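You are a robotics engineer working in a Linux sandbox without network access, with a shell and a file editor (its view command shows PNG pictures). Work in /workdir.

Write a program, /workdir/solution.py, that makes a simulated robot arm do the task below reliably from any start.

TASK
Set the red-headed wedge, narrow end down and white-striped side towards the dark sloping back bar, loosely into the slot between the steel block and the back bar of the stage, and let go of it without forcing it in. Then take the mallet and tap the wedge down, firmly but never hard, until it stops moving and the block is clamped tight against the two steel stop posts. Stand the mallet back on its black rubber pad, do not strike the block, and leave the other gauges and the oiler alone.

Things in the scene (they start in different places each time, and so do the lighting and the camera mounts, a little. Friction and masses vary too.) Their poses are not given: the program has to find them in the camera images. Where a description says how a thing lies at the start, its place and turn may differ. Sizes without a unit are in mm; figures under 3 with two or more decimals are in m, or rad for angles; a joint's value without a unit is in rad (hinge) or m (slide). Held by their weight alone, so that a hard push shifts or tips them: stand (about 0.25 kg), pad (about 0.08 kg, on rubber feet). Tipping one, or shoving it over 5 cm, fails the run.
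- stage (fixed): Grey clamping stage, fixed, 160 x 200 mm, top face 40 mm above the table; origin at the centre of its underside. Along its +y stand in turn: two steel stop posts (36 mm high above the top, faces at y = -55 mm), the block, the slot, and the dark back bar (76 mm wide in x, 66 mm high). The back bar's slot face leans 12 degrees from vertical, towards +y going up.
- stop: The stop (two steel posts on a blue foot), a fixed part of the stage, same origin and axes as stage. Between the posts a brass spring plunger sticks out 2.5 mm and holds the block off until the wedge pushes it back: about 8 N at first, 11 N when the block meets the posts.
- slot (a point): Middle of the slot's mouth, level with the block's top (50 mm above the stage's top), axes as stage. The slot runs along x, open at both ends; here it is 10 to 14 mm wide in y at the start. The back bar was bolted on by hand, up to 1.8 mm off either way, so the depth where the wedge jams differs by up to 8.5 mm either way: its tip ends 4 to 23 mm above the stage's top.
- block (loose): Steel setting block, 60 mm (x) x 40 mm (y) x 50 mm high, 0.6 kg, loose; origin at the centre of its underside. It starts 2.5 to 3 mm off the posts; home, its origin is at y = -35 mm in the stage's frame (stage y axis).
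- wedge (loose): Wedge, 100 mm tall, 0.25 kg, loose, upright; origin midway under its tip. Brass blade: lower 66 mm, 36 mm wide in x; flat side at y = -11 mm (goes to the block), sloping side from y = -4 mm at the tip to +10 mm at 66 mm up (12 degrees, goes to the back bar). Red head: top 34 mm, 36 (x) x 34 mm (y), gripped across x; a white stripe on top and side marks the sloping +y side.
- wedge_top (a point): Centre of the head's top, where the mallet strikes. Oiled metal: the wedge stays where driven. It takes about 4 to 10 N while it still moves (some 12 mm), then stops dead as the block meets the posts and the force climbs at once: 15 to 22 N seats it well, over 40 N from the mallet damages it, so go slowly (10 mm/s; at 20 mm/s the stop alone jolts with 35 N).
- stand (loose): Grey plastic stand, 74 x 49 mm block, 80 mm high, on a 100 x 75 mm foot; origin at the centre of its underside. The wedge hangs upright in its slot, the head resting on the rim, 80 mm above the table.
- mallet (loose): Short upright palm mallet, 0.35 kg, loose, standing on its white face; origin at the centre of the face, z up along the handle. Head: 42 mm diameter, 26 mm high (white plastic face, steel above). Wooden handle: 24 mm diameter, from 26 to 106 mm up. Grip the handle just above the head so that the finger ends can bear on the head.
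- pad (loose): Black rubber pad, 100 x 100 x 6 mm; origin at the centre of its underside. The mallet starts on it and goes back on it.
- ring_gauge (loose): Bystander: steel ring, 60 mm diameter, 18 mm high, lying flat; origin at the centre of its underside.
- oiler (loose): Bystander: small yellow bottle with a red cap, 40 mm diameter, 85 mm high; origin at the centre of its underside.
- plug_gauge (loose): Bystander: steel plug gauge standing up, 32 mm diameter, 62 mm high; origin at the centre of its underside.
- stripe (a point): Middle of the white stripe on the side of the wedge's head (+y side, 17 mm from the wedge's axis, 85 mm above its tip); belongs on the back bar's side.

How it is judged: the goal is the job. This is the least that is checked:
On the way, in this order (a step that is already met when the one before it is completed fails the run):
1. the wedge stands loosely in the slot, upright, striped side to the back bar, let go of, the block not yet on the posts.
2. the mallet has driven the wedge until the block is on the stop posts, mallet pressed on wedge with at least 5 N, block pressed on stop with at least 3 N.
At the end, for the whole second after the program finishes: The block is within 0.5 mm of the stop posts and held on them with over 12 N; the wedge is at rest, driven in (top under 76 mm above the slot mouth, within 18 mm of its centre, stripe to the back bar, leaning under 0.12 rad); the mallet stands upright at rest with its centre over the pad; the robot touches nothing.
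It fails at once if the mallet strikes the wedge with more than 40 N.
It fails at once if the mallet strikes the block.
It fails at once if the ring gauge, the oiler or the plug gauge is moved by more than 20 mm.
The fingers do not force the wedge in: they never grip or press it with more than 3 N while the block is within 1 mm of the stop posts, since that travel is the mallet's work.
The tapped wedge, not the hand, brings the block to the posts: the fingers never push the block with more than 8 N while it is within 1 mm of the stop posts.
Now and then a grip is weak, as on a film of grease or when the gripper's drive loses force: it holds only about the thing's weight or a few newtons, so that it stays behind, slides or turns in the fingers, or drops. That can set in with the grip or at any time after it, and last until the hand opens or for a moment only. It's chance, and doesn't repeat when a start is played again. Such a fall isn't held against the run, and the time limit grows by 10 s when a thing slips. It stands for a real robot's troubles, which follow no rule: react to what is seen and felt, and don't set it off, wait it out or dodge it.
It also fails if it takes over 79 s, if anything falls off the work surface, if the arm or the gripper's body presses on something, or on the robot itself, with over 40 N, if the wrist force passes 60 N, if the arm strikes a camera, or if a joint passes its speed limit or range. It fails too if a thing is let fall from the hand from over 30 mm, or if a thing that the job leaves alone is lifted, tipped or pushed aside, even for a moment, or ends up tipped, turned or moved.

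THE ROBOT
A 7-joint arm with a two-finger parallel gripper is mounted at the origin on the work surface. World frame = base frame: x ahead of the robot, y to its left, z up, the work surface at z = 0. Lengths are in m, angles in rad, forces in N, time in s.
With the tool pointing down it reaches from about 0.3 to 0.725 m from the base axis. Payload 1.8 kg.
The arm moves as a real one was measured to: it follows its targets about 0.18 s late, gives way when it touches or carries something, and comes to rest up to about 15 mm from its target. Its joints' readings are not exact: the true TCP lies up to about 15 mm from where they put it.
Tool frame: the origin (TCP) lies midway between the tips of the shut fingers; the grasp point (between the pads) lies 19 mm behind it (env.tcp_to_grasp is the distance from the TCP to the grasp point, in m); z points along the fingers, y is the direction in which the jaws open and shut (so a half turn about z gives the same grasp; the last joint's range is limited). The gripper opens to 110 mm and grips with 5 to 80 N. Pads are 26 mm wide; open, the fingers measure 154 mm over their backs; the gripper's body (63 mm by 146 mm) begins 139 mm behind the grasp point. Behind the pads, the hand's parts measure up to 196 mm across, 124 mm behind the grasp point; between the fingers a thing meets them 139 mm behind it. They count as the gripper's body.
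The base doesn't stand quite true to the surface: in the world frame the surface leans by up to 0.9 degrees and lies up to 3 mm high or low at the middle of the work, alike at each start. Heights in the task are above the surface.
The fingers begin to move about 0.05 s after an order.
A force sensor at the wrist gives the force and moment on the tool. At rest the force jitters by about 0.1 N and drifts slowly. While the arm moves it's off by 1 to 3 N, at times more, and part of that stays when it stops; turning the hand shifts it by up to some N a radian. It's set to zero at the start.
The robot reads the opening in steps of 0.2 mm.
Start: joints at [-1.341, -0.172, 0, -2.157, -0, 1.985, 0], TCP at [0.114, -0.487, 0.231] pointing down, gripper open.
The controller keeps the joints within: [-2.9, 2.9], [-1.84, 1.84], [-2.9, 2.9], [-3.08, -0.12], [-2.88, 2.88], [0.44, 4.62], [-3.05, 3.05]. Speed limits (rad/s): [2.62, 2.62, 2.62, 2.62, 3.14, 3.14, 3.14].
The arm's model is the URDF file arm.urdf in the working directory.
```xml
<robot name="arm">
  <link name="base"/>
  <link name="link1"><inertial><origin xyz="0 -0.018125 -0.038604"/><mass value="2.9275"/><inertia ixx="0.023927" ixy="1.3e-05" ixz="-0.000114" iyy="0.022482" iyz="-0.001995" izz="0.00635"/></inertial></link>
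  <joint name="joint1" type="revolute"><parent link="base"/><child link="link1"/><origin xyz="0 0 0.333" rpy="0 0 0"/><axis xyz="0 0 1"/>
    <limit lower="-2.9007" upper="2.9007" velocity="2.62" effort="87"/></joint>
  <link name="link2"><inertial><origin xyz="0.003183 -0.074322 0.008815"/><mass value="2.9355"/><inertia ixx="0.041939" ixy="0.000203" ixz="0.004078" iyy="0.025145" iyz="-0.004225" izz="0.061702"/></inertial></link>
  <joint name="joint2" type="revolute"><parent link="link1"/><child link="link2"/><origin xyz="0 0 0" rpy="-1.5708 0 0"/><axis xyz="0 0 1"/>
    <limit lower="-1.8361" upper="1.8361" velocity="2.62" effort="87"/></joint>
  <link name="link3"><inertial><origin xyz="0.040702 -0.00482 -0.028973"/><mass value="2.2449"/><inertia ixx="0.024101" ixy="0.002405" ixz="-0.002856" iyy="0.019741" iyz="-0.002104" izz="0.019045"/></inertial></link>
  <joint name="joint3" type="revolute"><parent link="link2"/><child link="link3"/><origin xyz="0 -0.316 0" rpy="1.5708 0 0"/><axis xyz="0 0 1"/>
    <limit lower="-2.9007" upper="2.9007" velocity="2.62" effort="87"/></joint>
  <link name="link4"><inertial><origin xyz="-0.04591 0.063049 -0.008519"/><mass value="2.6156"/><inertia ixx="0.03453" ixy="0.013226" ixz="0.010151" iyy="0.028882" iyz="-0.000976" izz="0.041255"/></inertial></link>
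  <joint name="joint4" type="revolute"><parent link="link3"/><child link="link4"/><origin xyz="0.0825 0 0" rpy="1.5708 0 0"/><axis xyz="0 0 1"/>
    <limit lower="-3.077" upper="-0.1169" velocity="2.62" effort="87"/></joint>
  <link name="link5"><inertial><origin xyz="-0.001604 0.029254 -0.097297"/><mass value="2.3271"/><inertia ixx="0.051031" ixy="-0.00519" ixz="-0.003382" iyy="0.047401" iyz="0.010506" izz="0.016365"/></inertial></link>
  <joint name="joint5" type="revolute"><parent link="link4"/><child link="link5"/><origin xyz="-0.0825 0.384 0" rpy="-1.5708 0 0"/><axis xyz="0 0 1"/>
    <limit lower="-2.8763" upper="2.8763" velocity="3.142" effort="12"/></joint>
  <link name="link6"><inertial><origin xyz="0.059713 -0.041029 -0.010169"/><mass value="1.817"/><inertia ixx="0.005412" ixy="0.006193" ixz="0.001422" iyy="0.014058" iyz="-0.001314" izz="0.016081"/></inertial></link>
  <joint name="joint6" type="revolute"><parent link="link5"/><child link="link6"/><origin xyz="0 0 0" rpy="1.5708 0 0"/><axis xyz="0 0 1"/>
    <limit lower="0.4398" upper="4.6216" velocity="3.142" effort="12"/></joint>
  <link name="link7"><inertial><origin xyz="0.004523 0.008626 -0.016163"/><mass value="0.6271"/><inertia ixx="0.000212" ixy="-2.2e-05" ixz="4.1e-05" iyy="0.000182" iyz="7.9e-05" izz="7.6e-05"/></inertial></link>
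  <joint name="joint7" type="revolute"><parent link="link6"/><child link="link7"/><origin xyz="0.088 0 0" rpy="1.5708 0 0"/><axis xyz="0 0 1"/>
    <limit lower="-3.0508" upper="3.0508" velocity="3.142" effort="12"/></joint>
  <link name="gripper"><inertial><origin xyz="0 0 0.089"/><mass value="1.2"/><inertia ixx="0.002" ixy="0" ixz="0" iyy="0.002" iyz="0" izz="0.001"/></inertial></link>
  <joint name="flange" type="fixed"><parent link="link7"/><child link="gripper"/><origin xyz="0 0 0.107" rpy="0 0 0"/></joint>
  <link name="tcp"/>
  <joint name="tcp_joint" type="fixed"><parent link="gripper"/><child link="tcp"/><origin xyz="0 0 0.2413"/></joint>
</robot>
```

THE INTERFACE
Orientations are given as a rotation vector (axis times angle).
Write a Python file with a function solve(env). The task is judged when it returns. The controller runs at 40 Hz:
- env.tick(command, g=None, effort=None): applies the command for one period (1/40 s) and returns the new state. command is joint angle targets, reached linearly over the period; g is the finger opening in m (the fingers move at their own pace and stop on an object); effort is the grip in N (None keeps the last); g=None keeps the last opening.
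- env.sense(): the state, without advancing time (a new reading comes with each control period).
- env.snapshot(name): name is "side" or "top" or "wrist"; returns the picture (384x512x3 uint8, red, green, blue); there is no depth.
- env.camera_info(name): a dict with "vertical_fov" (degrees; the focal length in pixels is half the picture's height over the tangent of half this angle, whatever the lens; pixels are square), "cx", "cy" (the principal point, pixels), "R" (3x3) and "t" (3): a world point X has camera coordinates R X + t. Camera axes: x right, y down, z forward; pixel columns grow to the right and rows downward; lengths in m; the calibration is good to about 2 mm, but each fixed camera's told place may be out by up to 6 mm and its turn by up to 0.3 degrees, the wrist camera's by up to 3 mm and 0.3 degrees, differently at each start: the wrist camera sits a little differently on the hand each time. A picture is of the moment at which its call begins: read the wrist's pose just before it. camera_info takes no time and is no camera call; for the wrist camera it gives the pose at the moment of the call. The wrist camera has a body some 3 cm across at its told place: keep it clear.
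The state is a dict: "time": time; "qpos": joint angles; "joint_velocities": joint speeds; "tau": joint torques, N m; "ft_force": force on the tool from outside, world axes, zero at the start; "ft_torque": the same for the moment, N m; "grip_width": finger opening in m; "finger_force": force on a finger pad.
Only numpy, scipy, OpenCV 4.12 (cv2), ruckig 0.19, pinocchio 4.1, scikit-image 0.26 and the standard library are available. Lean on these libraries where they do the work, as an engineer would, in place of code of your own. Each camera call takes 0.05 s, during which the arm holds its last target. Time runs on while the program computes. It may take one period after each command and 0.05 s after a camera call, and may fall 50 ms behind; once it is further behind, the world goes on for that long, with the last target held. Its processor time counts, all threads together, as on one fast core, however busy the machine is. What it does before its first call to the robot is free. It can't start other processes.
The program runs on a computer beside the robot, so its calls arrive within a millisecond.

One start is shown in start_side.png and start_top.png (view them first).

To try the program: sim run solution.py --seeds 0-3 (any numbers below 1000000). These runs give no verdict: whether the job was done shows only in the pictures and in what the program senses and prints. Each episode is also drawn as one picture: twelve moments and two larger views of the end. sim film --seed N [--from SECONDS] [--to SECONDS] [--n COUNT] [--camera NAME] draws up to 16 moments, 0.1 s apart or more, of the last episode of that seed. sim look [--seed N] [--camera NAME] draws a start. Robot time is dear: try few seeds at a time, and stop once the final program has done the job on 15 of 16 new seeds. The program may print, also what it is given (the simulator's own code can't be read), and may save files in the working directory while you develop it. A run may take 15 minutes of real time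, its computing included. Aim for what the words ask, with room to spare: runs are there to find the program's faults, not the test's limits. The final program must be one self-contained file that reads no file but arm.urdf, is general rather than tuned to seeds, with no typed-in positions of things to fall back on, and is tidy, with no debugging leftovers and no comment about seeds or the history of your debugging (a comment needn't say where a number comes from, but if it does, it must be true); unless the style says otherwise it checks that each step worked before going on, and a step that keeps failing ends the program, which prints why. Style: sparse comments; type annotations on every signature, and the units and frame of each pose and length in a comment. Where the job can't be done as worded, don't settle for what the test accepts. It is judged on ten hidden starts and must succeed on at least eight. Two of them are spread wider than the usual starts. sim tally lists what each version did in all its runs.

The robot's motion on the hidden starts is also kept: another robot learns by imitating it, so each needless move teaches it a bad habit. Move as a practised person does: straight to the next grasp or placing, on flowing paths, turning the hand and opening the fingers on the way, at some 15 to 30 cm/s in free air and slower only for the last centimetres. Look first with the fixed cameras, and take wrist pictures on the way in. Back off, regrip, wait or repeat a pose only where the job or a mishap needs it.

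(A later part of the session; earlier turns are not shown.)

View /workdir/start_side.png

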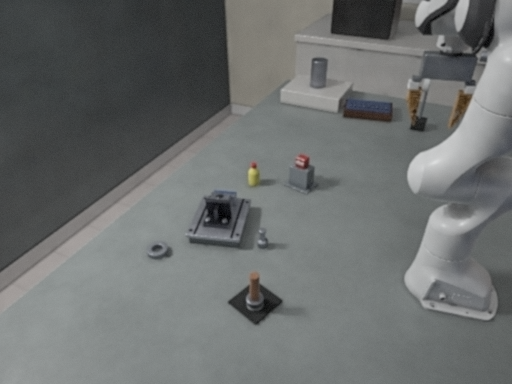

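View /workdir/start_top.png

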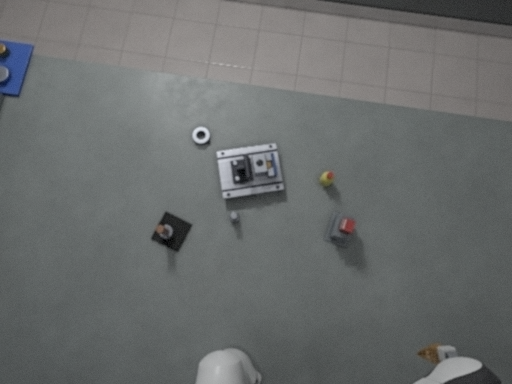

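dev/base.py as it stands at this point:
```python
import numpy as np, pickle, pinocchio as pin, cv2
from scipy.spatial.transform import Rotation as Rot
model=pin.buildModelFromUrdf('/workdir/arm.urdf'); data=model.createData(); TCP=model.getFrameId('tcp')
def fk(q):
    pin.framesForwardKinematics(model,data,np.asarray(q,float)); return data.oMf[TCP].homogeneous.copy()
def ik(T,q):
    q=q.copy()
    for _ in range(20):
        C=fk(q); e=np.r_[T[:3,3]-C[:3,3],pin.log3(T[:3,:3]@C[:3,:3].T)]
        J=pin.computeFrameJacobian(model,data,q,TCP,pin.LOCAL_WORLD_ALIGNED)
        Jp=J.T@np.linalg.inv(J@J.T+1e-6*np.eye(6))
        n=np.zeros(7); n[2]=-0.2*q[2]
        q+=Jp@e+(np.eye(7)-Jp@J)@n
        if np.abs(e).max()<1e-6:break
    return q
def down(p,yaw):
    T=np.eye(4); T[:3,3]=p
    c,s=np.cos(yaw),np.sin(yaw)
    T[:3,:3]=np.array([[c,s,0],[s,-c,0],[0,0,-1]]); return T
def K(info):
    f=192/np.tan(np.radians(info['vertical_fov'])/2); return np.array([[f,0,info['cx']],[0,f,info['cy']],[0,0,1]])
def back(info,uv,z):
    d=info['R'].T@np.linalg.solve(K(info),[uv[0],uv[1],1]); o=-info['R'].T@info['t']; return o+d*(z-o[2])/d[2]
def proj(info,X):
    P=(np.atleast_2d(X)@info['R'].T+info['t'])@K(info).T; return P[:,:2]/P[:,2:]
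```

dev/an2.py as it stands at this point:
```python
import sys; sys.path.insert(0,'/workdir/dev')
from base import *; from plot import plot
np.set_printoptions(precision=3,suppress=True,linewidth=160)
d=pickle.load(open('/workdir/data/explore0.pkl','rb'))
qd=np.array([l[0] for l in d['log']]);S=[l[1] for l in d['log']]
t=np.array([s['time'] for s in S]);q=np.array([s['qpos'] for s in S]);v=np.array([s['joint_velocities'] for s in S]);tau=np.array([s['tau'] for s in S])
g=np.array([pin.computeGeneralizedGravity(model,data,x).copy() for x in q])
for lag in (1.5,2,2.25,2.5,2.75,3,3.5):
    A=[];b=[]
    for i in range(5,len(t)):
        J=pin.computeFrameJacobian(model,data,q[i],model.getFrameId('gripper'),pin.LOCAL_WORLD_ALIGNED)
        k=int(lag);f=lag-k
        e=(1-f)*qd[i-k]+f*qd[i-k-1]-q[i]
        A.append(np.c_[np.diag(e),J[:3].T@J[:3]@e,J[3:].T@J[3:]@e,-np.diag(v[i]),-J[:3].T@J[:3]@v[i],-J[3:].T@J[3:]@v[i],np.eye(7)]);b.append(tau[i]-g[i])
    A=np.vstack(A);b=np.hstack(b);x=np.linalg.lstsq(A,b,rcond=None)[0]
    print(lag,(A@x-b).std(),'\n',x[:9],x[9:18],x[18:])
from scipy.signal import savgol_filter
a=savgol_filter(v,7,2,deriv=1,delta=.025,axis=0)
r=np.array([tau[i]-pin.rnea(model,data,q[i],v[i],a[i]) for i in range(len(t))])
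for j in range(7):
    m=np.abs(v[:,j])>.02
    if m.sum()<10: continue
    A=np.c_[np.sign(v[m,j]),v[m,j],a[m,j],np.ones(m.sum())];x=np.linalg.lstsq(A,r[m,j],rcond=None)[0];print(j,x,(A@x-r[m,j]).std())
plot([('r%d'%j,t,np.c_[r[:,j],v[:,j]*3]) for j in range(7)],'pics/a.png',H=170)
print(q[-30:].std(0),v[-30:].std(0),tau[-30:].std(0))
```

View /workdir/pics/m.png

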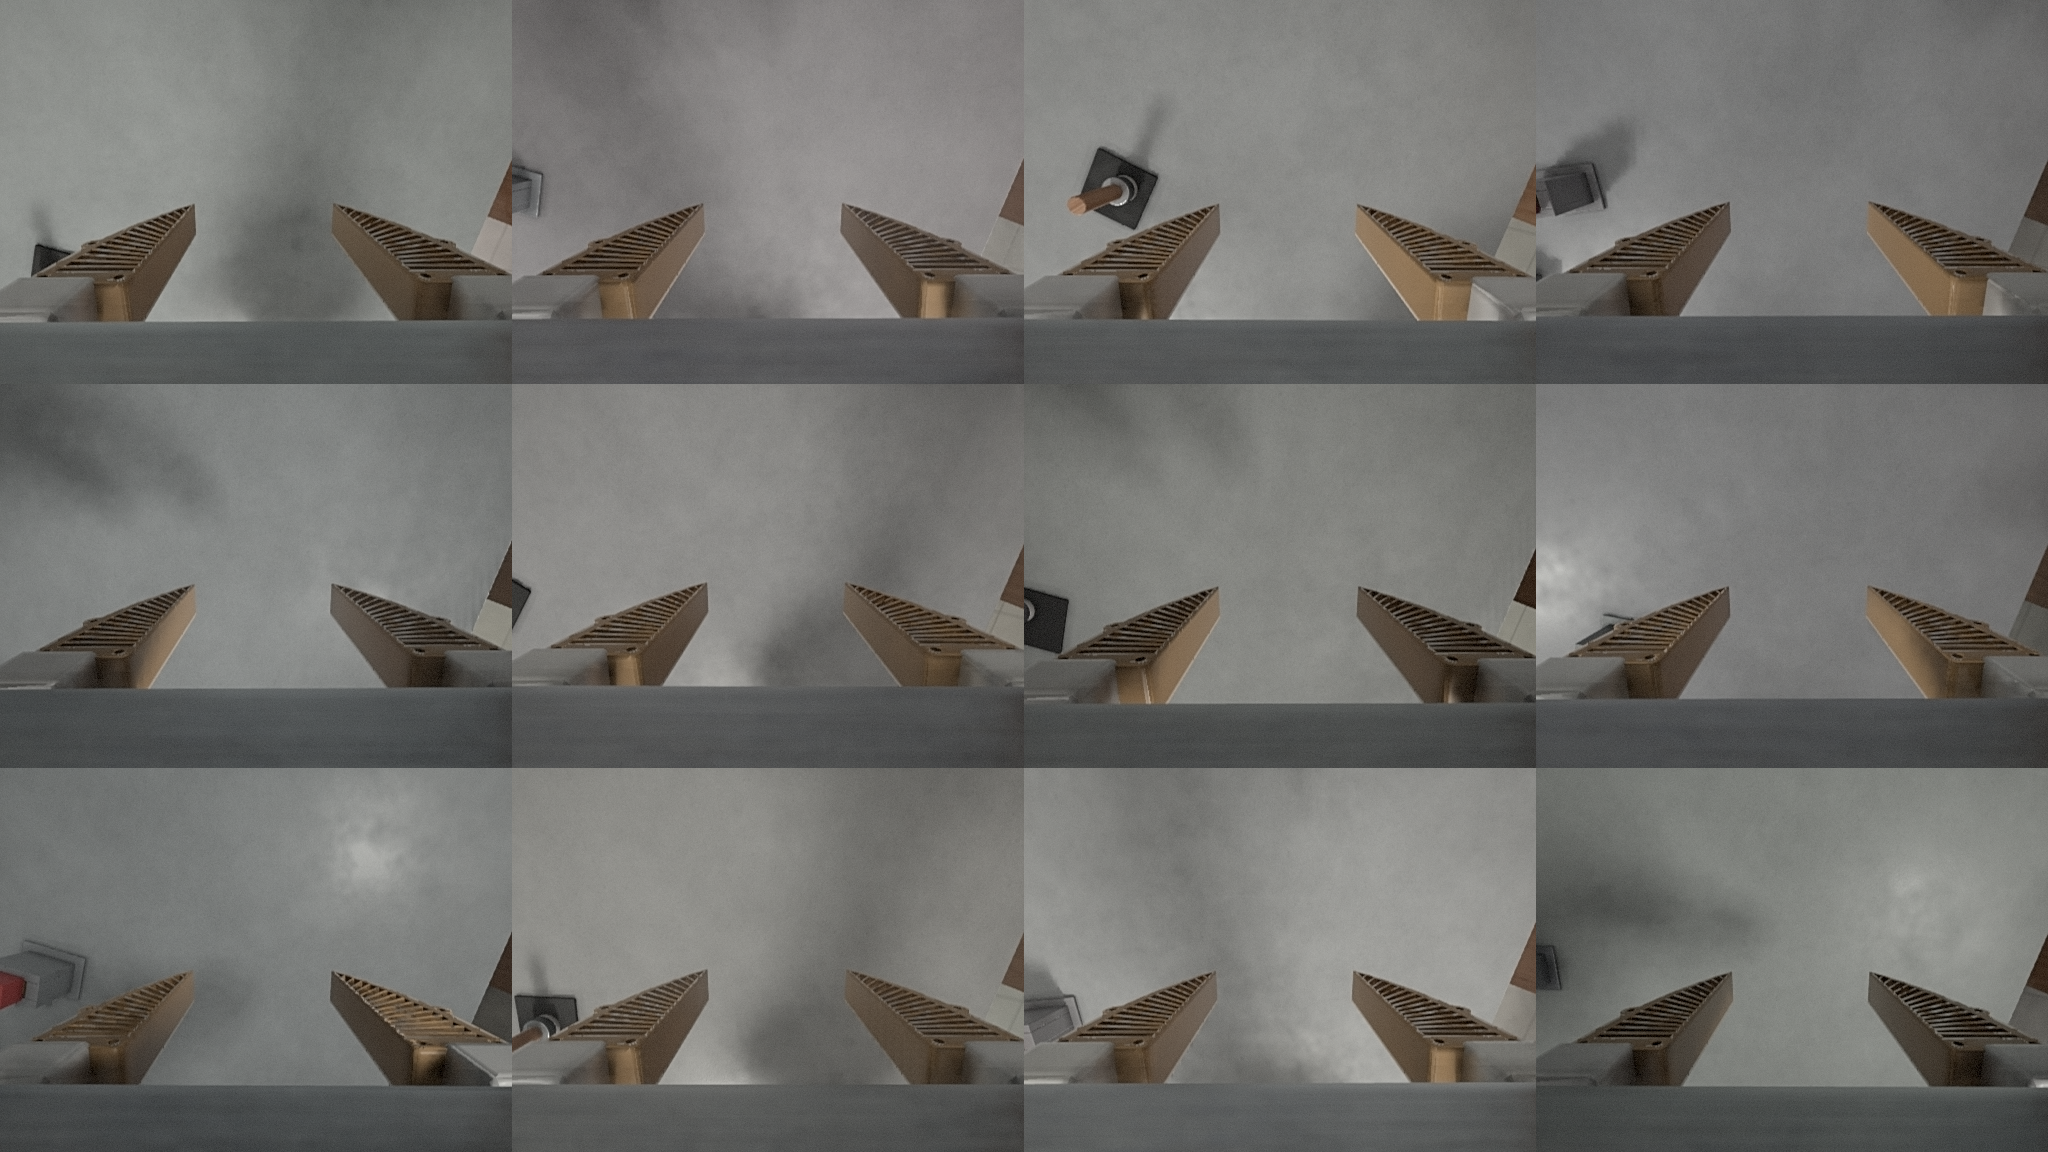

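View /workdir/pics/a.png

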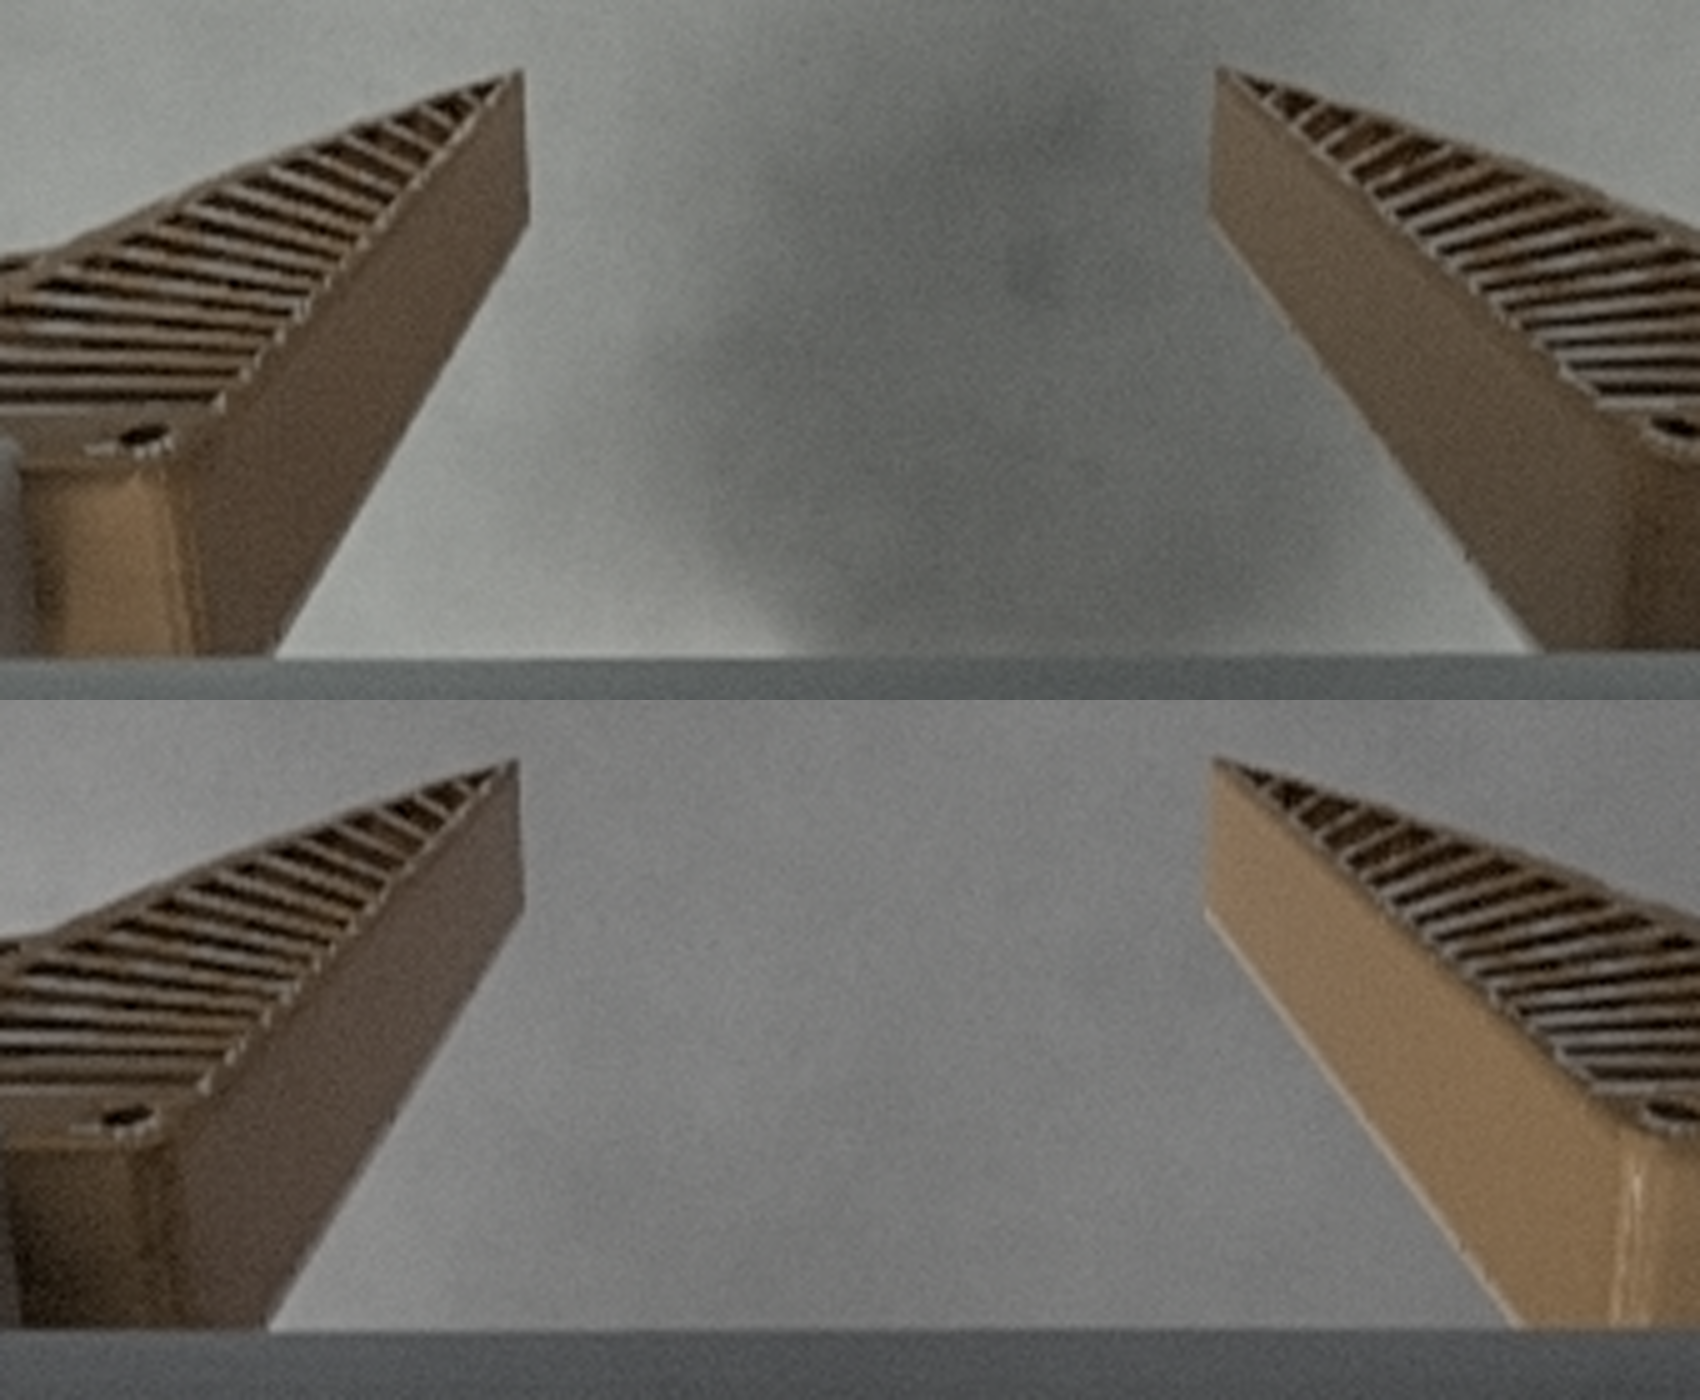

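```bash
cd /workdir; mkdir -p src; cat > src/a_head.py <<'E'
"""Set a wedge loosely into the stage's slot, drive it home with the mallet, put the mallet back.

Lengths are in m and angles in rad unless marked. A pose is a 4x4 matrix. "World" is the base
frame as the joint readings give it; "tool" is the TCP frame; things have the task's frames.
"""
from __future__ import annotations

from collections import deque
from collections.abc import Callable, Iterable, Sequence
from dataclasses import dataclass, field
from pathlib import Path
from typing import Any

import cv2
import numpy as np
import pinocchio as pin
import ruckig
from scipy.spatial import ConvexHull
from scipy.spatial.transform import Rotation

cv2.setNumThreads(1)

Array = np.ndarray
MM = 1e-3
X, Y, Z = np.eye(3)


def pose(position: Sequence[float] = (0, 0, 0), turn: Sequence[float] = (0, 0, 0)) -> Array:
    """Pose from a position (m) and a rotation vector, both in the parent frame."""
    return pin.SE3(pin.exp3(np.array(turn, float)), np.array(position, float)).homogeneous


def inverse(frame: Array) -> Array:
    return np.linalg.inv(frame)


def apply(frame: Array, points: Array | Sequence[float]) -> Array:
    """Points (m) from a frame into its parent."""
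    return np.asarray(points) @ frame[:3, :3].T + frame[:3, 3]


def yaw_of(frame: Array) -> float:
    return float(np.arctan2(frame[1, 0], frame[0, 0]))


def lean_of(frame: Array) -> float:
    return float(np.arccos(np.clip(frame[2, 2], -1, 1)))


def wrap(angle: float) -> float:
    return (angle + np.pi) % (2 * np.pi) - np.pi


def unit(vectors: Array) -> Array:
    return vectors / (np.linalg.norm(vectors, axis=-1, keepdims=True) + 1e-12)


E
cat > src/b_vision.py <<'E'
# ---------------------------------------------------------------- edge models and their fitting

DARK, RED, WARM = range(3)


@dataclass
class Shape:
    """A thing's visible edges and convex solids, in m in its own frame.

    An edge sample is a row: point, tangent, direction in which its colour channel falls, the
    normals of the two faces that meet there, channel. It shows while just one face is in view.
    """

    edges: Array = field(default_factory=lambda: np.zeros((0, 16)))
    solids: list[Array] = field(default_factory=list)

    def __add__(self, other: Shape) -> Shape:
        return Shape(np.vstack([self.edges, other.edges]), self.solids + other.solids)


def edge(start: Array, end: Array, falls: Array, faces: Sequence[Array], channel: int) -> Shape:
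    """Samples along a straight edge; ends in mm in the thing's frame."""
    start, end = np.array(start, float), np.array(end, float)
    length = np.linalg.norm(end - start)
    count = int(np.clip(round(length / 3), 1, 24))
    points = start + np.outer((np.arange(count) + 0.5) / count, end - start)
    rest = np.concatenate([unit(end - start), falls, *faces, [channel]])
    return Shape(np.hstack([points * MM, np.tile(rest, (count, 1))]))


def mark(corners: Array, channel: int, sign: int = 1, sides: Iterable[int] | None = None) -> Shape:
    """Border of a flat convex patch (corners in mm); sign -1: its channel is low inside."""
    normal = unit(np.cross(corners[1] - corners[0], corners[2] - corners[1]))
    shape = Shape()
    for i in range(len(corners)) if sides is None else sides:
        start, end = corners[i], corners[(i + 1) % len(corners)]
        shape += edge(start, end, sign * unit(np.cross(end - start, normal)),
                      (normal, -normal), channel)
    return shape


def solid(bottom: Array, top: Array, channel: int | None = None) -> Shape:
    """Convex prism between two rings of corners (mm), outlined in the channel if one is given."""
    corners = np.vstack([bottom, top])
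    planes = np.unique(ConvexHull(corners * MM).equations.round(7), axis=0)
    shape = Shape(solids=[planes])
    if channel is None:
        return shape
    on_plane = np.abs(corners * MM @ planes[:, :3].T + planes[:, 3]) < 1e-6
    n = len(bottom)
    for i in range(n):
        for a, b in ((i, (i + 1) % n), (n + i, n + (i + 1) % n), (i, n + i)):
            faces = planes[on_plane[a] & on_plane[b], :3][:2]
            shape += edge(corners[a], corners[b], unit(faces.sum(0)), faces, channel)
    return shape


def rect(x0: float, x1: float, y0: float, y1: float, z: float) -> Array:
    """Level rectangle, mm; its sides are numbered -y, +x, +y, -x."""
    return np.array([[x0, y0, z], [x1, y0, z], [x1, y1, z], [x0, y1, z]], float)


def circle(x: float, y: float, z: float, radius: float, count: int = 24) -> Array:
    """Level polygon whose sides touch the circle, mm."""
    angles = np.arange(count) * 2 * np.pi / count
    radius /= np.cos(np.pi / count)
    return np.c_[x + radius * np.cos(angles), y + radius * np.sin(angles), np.full(count, z)]


def box(x: float, y0: float, y1: float, z0: float, z1: float, channel: int | None = None) -> Shape:
    """Box from -x to x, mm."""
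    return solid(rect(-x, x, y0, y1, z0), rect(-x, x, y0, y1, z1), channel)


def cylinder(radius: float, z0: float, z1: float, channel: int | None = None) -> Shape:
    """Cylinder about the z axis, mm."""
    return solid(circle(0, 0, z0, radius), circle(0, 0, z1, radius), channel)


def hidden(points: Array, eye: Array, solids: Iterable[Array], margin: float) -> Array:
    """Which points the solids, grown by margin, hide from the eye; m, all in one frame."""
    result = np.zeros(len(points), bool)
    for planes in solids:
        at_point = points @ planes[:, :3].T + planes[:, 3] - margin
        at_eye = planes[:, :3] @ eye + planes[:, 3] - margin
        cross = at_point / (at_point - at_eye + 1e-12)
        enter = np.where(at_point > 0, np.where(at_eye < 0, cross, 2), 0).max(1)
        leave = np.where(at_eye > 0, np.where(at_point < 0, cross, -1), 1).min(1)
        result |= enter < leave
    return result


@dataclass
class Fit:
    pose: Array  # the thing in the world
    support: float  # share of the edge samples in view that lie on an edge in the picture
    count: int  # how many do

    def good(self, support: float = 0.55, count: int = 25) -> bool:
        return self.support >= support and self.count >= count


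class Picture:
    """A picture, the camera's pose in the world, and the things (shape, world pose) in the way."""

    def __init__(self, rgb: Array, info: dict[str, Any], camera: Array | None = None) -> None:
        self.rgb = rgb
        self.focal = rgb.shape[0] / 2 / np.tan(np.radians(info["vertical_fov"]) / 2)
        self.centre = np.array([info["cx"], info["cy"]])
        self.camera = self.told_pose(info) if camera is None else camera
        self.screens: list[tuple[Shape, Array]] = []
        red, green, blue = cv2.split(rgb.astype(np.float32))
        grey = 0.3 * red + 0.59 * green + 0.11 * blue
        level = float(np.median(grey[::8, ::8]))
        channels = [-grey / level, (red - green) / level, (red - blue) / level]
        self.channels = cv2.GaussianBlur(cv2.merge(channels), (0, 0), 0.7)

    @staticmethod
    def told_pose(info: dict[str, Any]) -> Array:
        return inverse(np.vstack([np.c_[info["R"], info["t"]], [0, 0, 0, 1]]))

    def pixels(self, points: Array) -> Array:
        """Where points (m, camera frame) appear."""
        return self.focal * points[..., :2] / np.maximum(points[..., 2:], 1e-3) + self.centre

    def project(self, points: Array) -> Array:
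        """Where points (m, world) appear."""
        return self.pixels(apply(inverse(self.camera), points))

    def on_level(self, pixel: Array, height: float) -> Array:
        """The point (m, world) at the given height that appears at the pixel."""
        ray = self.camera[:3, :3] @ np.append((pixel - self.centre) / self.focal, 1)
        return self.camera[:3, 3] + ray * (height - self.camera[2, 3]) / ray[2]

    def sample(self, where: Array, channel: Array) -> Array:
        """Row i of the result is channel[i] at the pixels where[i]."""
        values = cv2.remap(self.channels, where.astype(np.float32), None, cv2.INTER_LINEAR,
                           borderMode=cv2.BORDER_REPLICATE)
        return values[np.arange(len(channel)), :, channel]

    def in_view(self, shape: Shape, at: Array, stride: int = 1) -> Array:
        """The edge samples that show when the shape is at this world pose."""
        eye = apply(inverse(at), self.camera[:3, 3])
        edges = shape.edges[::stride]
        sight = eye - edges[:, :3]
        edges = edges[(sight * edges[:, 9:12]).sum(1) * (sight * edges[:, 12:15]).sum(1) < 0]
        edges = edges[~hidden(edges[:, :3], eye, shape.solids, -0.3 * MM)]
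        world = apply(at, edges[:, :3])
        pixels = self.project(world)
        keep = ((pixels > 3) & (pixels < np.array(self.rgb.shape[1::-1]) - 4)).all(1)
        for screen, place in self.screens:
            local = inverse(place)
            keep &= ~hidden(apply(local, world), apply(local, self.camera[:3, 3]),
                            screen.solids, 1.2 * MM)
        return edges[keep]

    def trace(self, edges: Array, at: Array) -> tuple[Array, Array]:
        """Pixels of the samples, and the picture directions in which their channels fall."""
        seen = inverse(self.camera) @ at
        pixels = self.pixels(apply(seen, edges[:, :3]))
        along = unit(self.pixels(apply(seen, edges[:, :3] + MM * edges[:, 3:6])) - pixels)
        falls = self.pixels(apply(seen, edges[:, :3] + MM * edges[:, 6:9])) - pixels
        normals = along[:, ::-1] * [1, -1]
        return pixels, normals * np.where((normals * falls).sum(1) < 0, -1, 1)[:, None]

    def slide(self, shape: Shape, at: Array, reach: int, stride: int = 2) -> tuple[float, Array]:
        """Best edge score within reach pixels of the world pose, and the pose moved level to it."""
        edges = self.in_view(shape, at, stride)
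        if len(edges) < 8:
            return 0.0, at
        pixels, normals = self.trace(edges, at)
        steps = np.linspace(-reach, reach, 2 * min(reach, 12) + 1)
        shifts = np.stack(np.meshgrid(steps, steps), -1).reshape(-1, 2)
        grid, across = pixels[:, None] + shifts, max(1.0, reach / 12) * normals[:, None]
        channel = edges[:, 15].astype(int)
        contrast = self.sample(grid - across, channel) - self.sample(grid + across, channel)
        scores = np.tanh(contrast / 0.15).mean(0)
        middle = apply(at, edges[:, :3].mean(0))
        target = self.on_level(self.project(middle) + shifts[scores.argmax()], middle[2])
        return float(scores.max()), pose(target - middle) @ at

    def find_edges(self, edges: Array, at: Array, reach: int) -> tuple[Array, Array, Array]:
        """For each sample: the edge's pixel within reach, its normal, and its distinctness."""
        pixels, normals = self.trace(edges, at)
        steps = np.arange(-reach - 1, reach + 1.01, 0.5)
        profile = self.sample(pixels[:, None] + steps[:, None] * normals[:, None],
                              edges[:, 15].astype(int))
        fall = profile[:, :-2] - profile[:, 2:]
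        best = (fall * np.exp(-0.5 * (steps[1:-1] / reach) ** 2))[:, 1:-1].argmax(1) + 1
        rows = np.arange(len(edges))
        before, peak, after = fall[rows, best - 1], fall[rows, best], fall[rows, best + 1]
        shift = (before - after) / np.minimum(2 * (before - 2 * peak + after), -1e-6)
        offset = steps[best + 1] + 0.5 * np.clip(shift, -1.5, 1.5)
        weight = np.clip((peak - 0.012) / 0.05, 0, 1) * (np.abs(shift) < 2)
        return pixels + offset[:, None] * normals, normals, weight

    def fit(self, shape: Shape, guess: Array, spread: Sequence[float], search: int = 0,
            pivot: float = 0.0) -> Fit:
        """Refine a world pose on the picture's edges.

        spread: how far the guess may be out along (m) and about (rad) the thing's own axes,
        turning about the point pivot m up its z axis. search: pixels to look around first.
        """
        at = self.slide(shape, guess, search)[1] if search else guess
        centre, stiffness = pose(Z * pivot), np.diag(np.array(spread) ** -2.0)
        for reach in (5, 3, 2, 2):
            edges = self.in_view(shape, at)
            if len(edges) < 8:
                return Fit(guess, 0.0, 0)
            found, normals, distinct = self.find_edges(edges, at, reach)
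            arms = edges[:, :3] - Z * pivot
            for _ in range(3):
                seen = inverse(self.camera) @ at
                points = apply(seen, edges[:, :3])
                error = ((found - self.pixels(points)) * normals).sum(1)
                slope = np.c_[normals, -(normals * points[:, :2]).sum(1) / points[:, 2]]
                slope = (slope * self.focal / points[:, 2:]) @ seen[:3, :3]
                jacobian = np.hstack([slope, np.cross(arms, slope)])
                weighted = jacobian.T * distinct / (1 + (error / (0.25 * reach)) ** 2)
                off = inverse(guess @ centre) @ at @ centre
                drift = np.r_[off[:3, 3], pin.log3(off[:3, :3])]
                step = np.linalg.solve(weighted @ jacobian + stiffness,
                                       weighted @ error - stiffness @ drift)
                at = at @ centre @ pose(step[:3], step[3:]) @ inverse(centre)
        on_edge = (np.abs(error) < 0.9) & (distinct > 0.2)
        return Fit(at, float(on_edge.mean()), int(on_edge.sum()))


E
cat > dev/lib.py <<'E'
import sys,types,pickle,glob,os
import numpy as np, cv2
np.set_printoptions(precision=4,suppress=True,linewidth=170)
def load(parts=None):
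    src=''.join(open(f).read() for f in sorted(glob.glob('/workdir/src/*.py'))[:parts])
    m=types.ModuleType('sol'); m.__file__='/workdir/solution.py'; sys.modules['sol']=m
    exec(compile(src,'solution.py','exec'),m.__dict__); return m
def overlay(S,pic,items,crop=None,f=4,size=None):
    pts=[]
    for shape,at in items:
        e=pic.in_view(shape,at)
        if not len(e): continue
        p,n=pic.trace(e,at); fo,n,w=pic.find_edges(e,at,2); err=((fo-p)*n).sum(1)
        pts+= [(a,(0,255,0) if abs(b)<.9 and c>.2 else (255,0,255)) for a,b,c in zip(p,err,w)]
    if crop is None:
        c=np.array([a for a,_ in pts]); c=(c.min(0)+c.max(0))/2 if len(c) else np.array([256,192]); w,h=size or (120,120)
        crop=(int(np.clip(c[0]-w/2,0,512-w)),int(np.clip(c[1]-h/2,0,384-h)),w,h)
    x,y,w,h=crop
    im=cv2.resize((255*(pic.rgb[y:y+h,x:x+w,::-1]/255.)**.8).astype(np.uint8),None,fx=f,fy=f,interpolation=cv2.INTER_CUBIC)
    for a,c in pts: cv2.circle(im,tuple(np.round(((a-[x,y]+.5)*f-.5)*8).astype(int).tolist()),10,c,-1,cv2.LINE_AA,3)
    return im
def grid(ims,cols,fn):
    ims=list(ims)
    while len(ims)%cols: ims.append(np.zeros_like(ims[0]))
    cv2.imwrite('/workdir/pics/'+fn,np.vstack([np.hstack(ims[i:i+cols]) for i in range(0,len(ims),cols)]))
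E
cat > dev/an3.py <<'E'
import sys; sys.path.insert(0,'/workdir/dev')
from lib import *; import base
from scipy.optimize import least_squares
S=load(2); from sol import *
d=pickle.load(open('/workdir/data/explore0.pkl','rb'))
P={(p['name'],p['tag']):p for p in d['pics']}
p=P['wrist','start']; M=inverse(base.fk(p['state']['qpos']))@Picture.told_pose(p['info'])
pic=Picture(p['img'],p['info'],M)
def onx(px,x):
    ray=M[:3,:3]@np.append((px-pic.centre)/pic.focal,1); return (M[:3,3]+ray*(x-M[0,3])/ray[0])*1e3
z=lambda a:(np.array(a,float)+.5)/5-.5+[90,190]
print(pic.project(np.array([[13,-55.2,0],[-13,-55.2,0],[13,55.2,0],[-13,55.2,0]])/1e3))
for a,x in [((523,68),.013),((530,220),-.013),((275,657),-.013),((1218,68),.013),((1210,215),-.013),((1540,655),-.013),((300,155),.013),((70,245),.013),((190,440),.013),((1500,160),.013)]: print(z(a),onx(z(a),x))
print(onx(np.array([38,275.]),.013),onx(np.array([256,321.]),.0315))
names='sx0 sx1 sy hx hy hr by bh dr dz fx fy fz bx byy bz br ty0 ty1 tx ex ey'.split()
p0=np.array([52,60,99,71,81,6,-32,90,12,90,38,61,50,27,47,56,6.5,6,16,38,80,100.])
def mk(v):
    g=dict(zip(names,v)); globals().update(g)
    s=Shape()
    for k in (-1,1):
        s+=mark(rect(*sorted((k*sx0,k*sx1)),-sy,sy,40),DARK,sides=(1,3))
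        for j in (-1,1): s+=mark(circle(k*hx,j*hy,40,hr,12),DARK)
        s+=mark(circle(k*bx,byy,bz,br,12),DARK,-1)
    s+=mark(circle(0,by,dz,dr),DARK)+mark(rect(-30,30,by-20,by+20,bh),DARK,-1,sides=(2,))
    s+=mark(rect(-fx,fx,20,fy,fz),DARK,sides=(2,))+mark(rect(-tx,tx,ty0,ty1,106),DARK,sides=(1,3))
    s+=mark(rect(-ex,ex,-ey,ey,40),DARK,-1)
    return s
s=mk(p0); occ=box(29,-51,-13,40,89)+solid(rect(-37,37,-10,1,41),rect(-37,37,4,14,105))+box(37,-80,-56,40,76)
pics=[];Ts=[]
for t in ('stage22','stage135','stage135b','stage135c'):
    p=P['wrist',t]; pic=Picture(p['img'],p['info']); T=base.fk(p['state']['qpos'])
    pic.screens=[(solid(rect(-14,14,55,58,0),rect(-14,14,55,90,-110))+solid(rect(-14,14,-58,-55,0),rect(-14,14,-90,-55,-110))+box(31,-100,100,-220,-158),T)]
    f=pic.fit(s+occ,pose((.7027,-.0949,0),(0,0,-.339)),[.02]*3+[.05]*3,10); pics.append(pic);Ts.append(f.pose); print(f.support,f.count,f.pose[:3,3],pin.log3(f.pose[:3,:3]))
v=p0.copy()
for it in range(3):
    s=mk(v); obs=[]
    for pic,T in zip(pics,Ts):
        t=s+occ; e=pic.in_view(t,T); idx=np.array([np.abs(s.edges-r).sum(1).argmin() for r in e]); obs.append((idx,)+pic.find_edges(e,T,3-(it>0)))
    base_e=s.edges[:,:3].copy(); D=[]
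    for k in range(len(v)):
        u=v.copy();u[k]+=1e-3;D.append((mk(u).edges[:,:3]-base_e)/1e-3)
    D=np.array(D)
    def res(x):
        E=base_e+np.tensordot(x[:len(v)],D,1); r=[(v+x[:len(v)]-p0)/3]; r.append([(x[names.index('bh')]+v[names.index('bh')]-90)*10])
        for k,(pic,T,(idx,fo,n,w)) in enumerate(zip(pics,Ts,obs)):
            y=x[len(v)+6*k:][:6]*1e-3; r.append(((fo-pic.project(apply(T@pose(y[:3],y[3:]),E[idx])))*n).sum(1)*w)
            r.append([((T@pose(y[:3],y[3:]))[2,3]-x[-1]*1e-3)*3e3])
        return np.concatenate(r)
    r=least_squares(res,np.zeros(len(v)+25),loss='cauchy',f_scale=.4); v=v+r.x[:len(v)]
    Ts=[T@pose(r.x[len(v)+6*k:][:3]*1e-3,r.x[len(v)+6*k+3:][:3]*1e-3) for k,T in enumerate(Ts)]
print(dict(zip(names,v.round(2).tolist())),np.median(abs(r.fun)))
for T in Ts: print(T[:3,3],pin.log3(T[:3,:3]))
grid([overlay(S,pic,[(mk(v)+occ,T)],size=(200,200),f=4) for pic,T in zip(pics,Ts)],2,'a.png')
E
python dev/an3.py
```

View /workdir/pics/a.png

```text
[[192.2458 200.4777]
 [193.706  231.4204]
 [330.3996 200.4034]
 [328.7446 231.3342]]
[194.2 203.2] [ 13.     -51.7298  -8.9319]
[195.6 233.6] [-13.     -52.5829  -5.1176]
[144.6 321. ] [ -13.      -51.9742 -112.7228]
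[333.2 203.2] [13.     55.007  -9.1714]
[331.6 232.6] [-13.      56.7557  -3.0031]
[397.6 320.6] [ -13.       56.6649 -112.6136]
[149.6 220.6] [ 13.     -69.8219 -52.9123]
[103.6 238.6] [ 13.     -82.227  -83.2401]
[127.6 277.6] [  13.      -52.2274 -123.2234]
[389.6 221.6] [ 13.      77.1629 -55.2103]
[  13.      -87.2797 -121.1856] [  31.5      -4.099  -173.5764]
0.9731343283582089 326 [ 0.7036 -0.0961 -0.0004] [-0.014  -0.0043 -0.342 ]
0.9601226993865031 313 [ 0.7027 -0.0949  0.0002] [-0.0126 -0.0044 -0.3411]
0.9393939393939394 186 [ 0.7022 -0.095  -0.0004] [-0.0202 -0.0013 -0.3412]
0.9297658862876255 278 [ 0.7037 -0.0949  0.0011] [-0.0017 -0.003  -0.3399]
{'sx0': 51.6, 'sx1': 59.22, 'sy': 99.0, 'hx': 70.59, 'hy': 80.58, 'hr': 5.64, 'by': -31.91, 'bh': 90.0, 'dr': 11.91, 'dz': 90.1, 'fx': 38.0, 'fy': 60.08, 'fz': 50.12, 'bx': 26.25, 'byy': 45.33, 'bz': 58.59, 'br': 7.09, 'ty0': 6.0, 'ty1': 16.0, 'tx': 37.49, 'ex': 79.41, 'ey': 99.61} 0.13214080777067386
[ 0.7034 -0.0964  0.0024] [-0.0146 -0.0051 -0.342 ]
[ 0.7026 -0.0952  0.0025] [-0.0128 -0.0042 -0.3403]
[ 0.7021 -0.0953  0.0025] [-0.0123 -0.002  -0.3411]
[ 0.7036 -0.0946  0.0035] [-0.005  -0.0044 -0.34  ]
```

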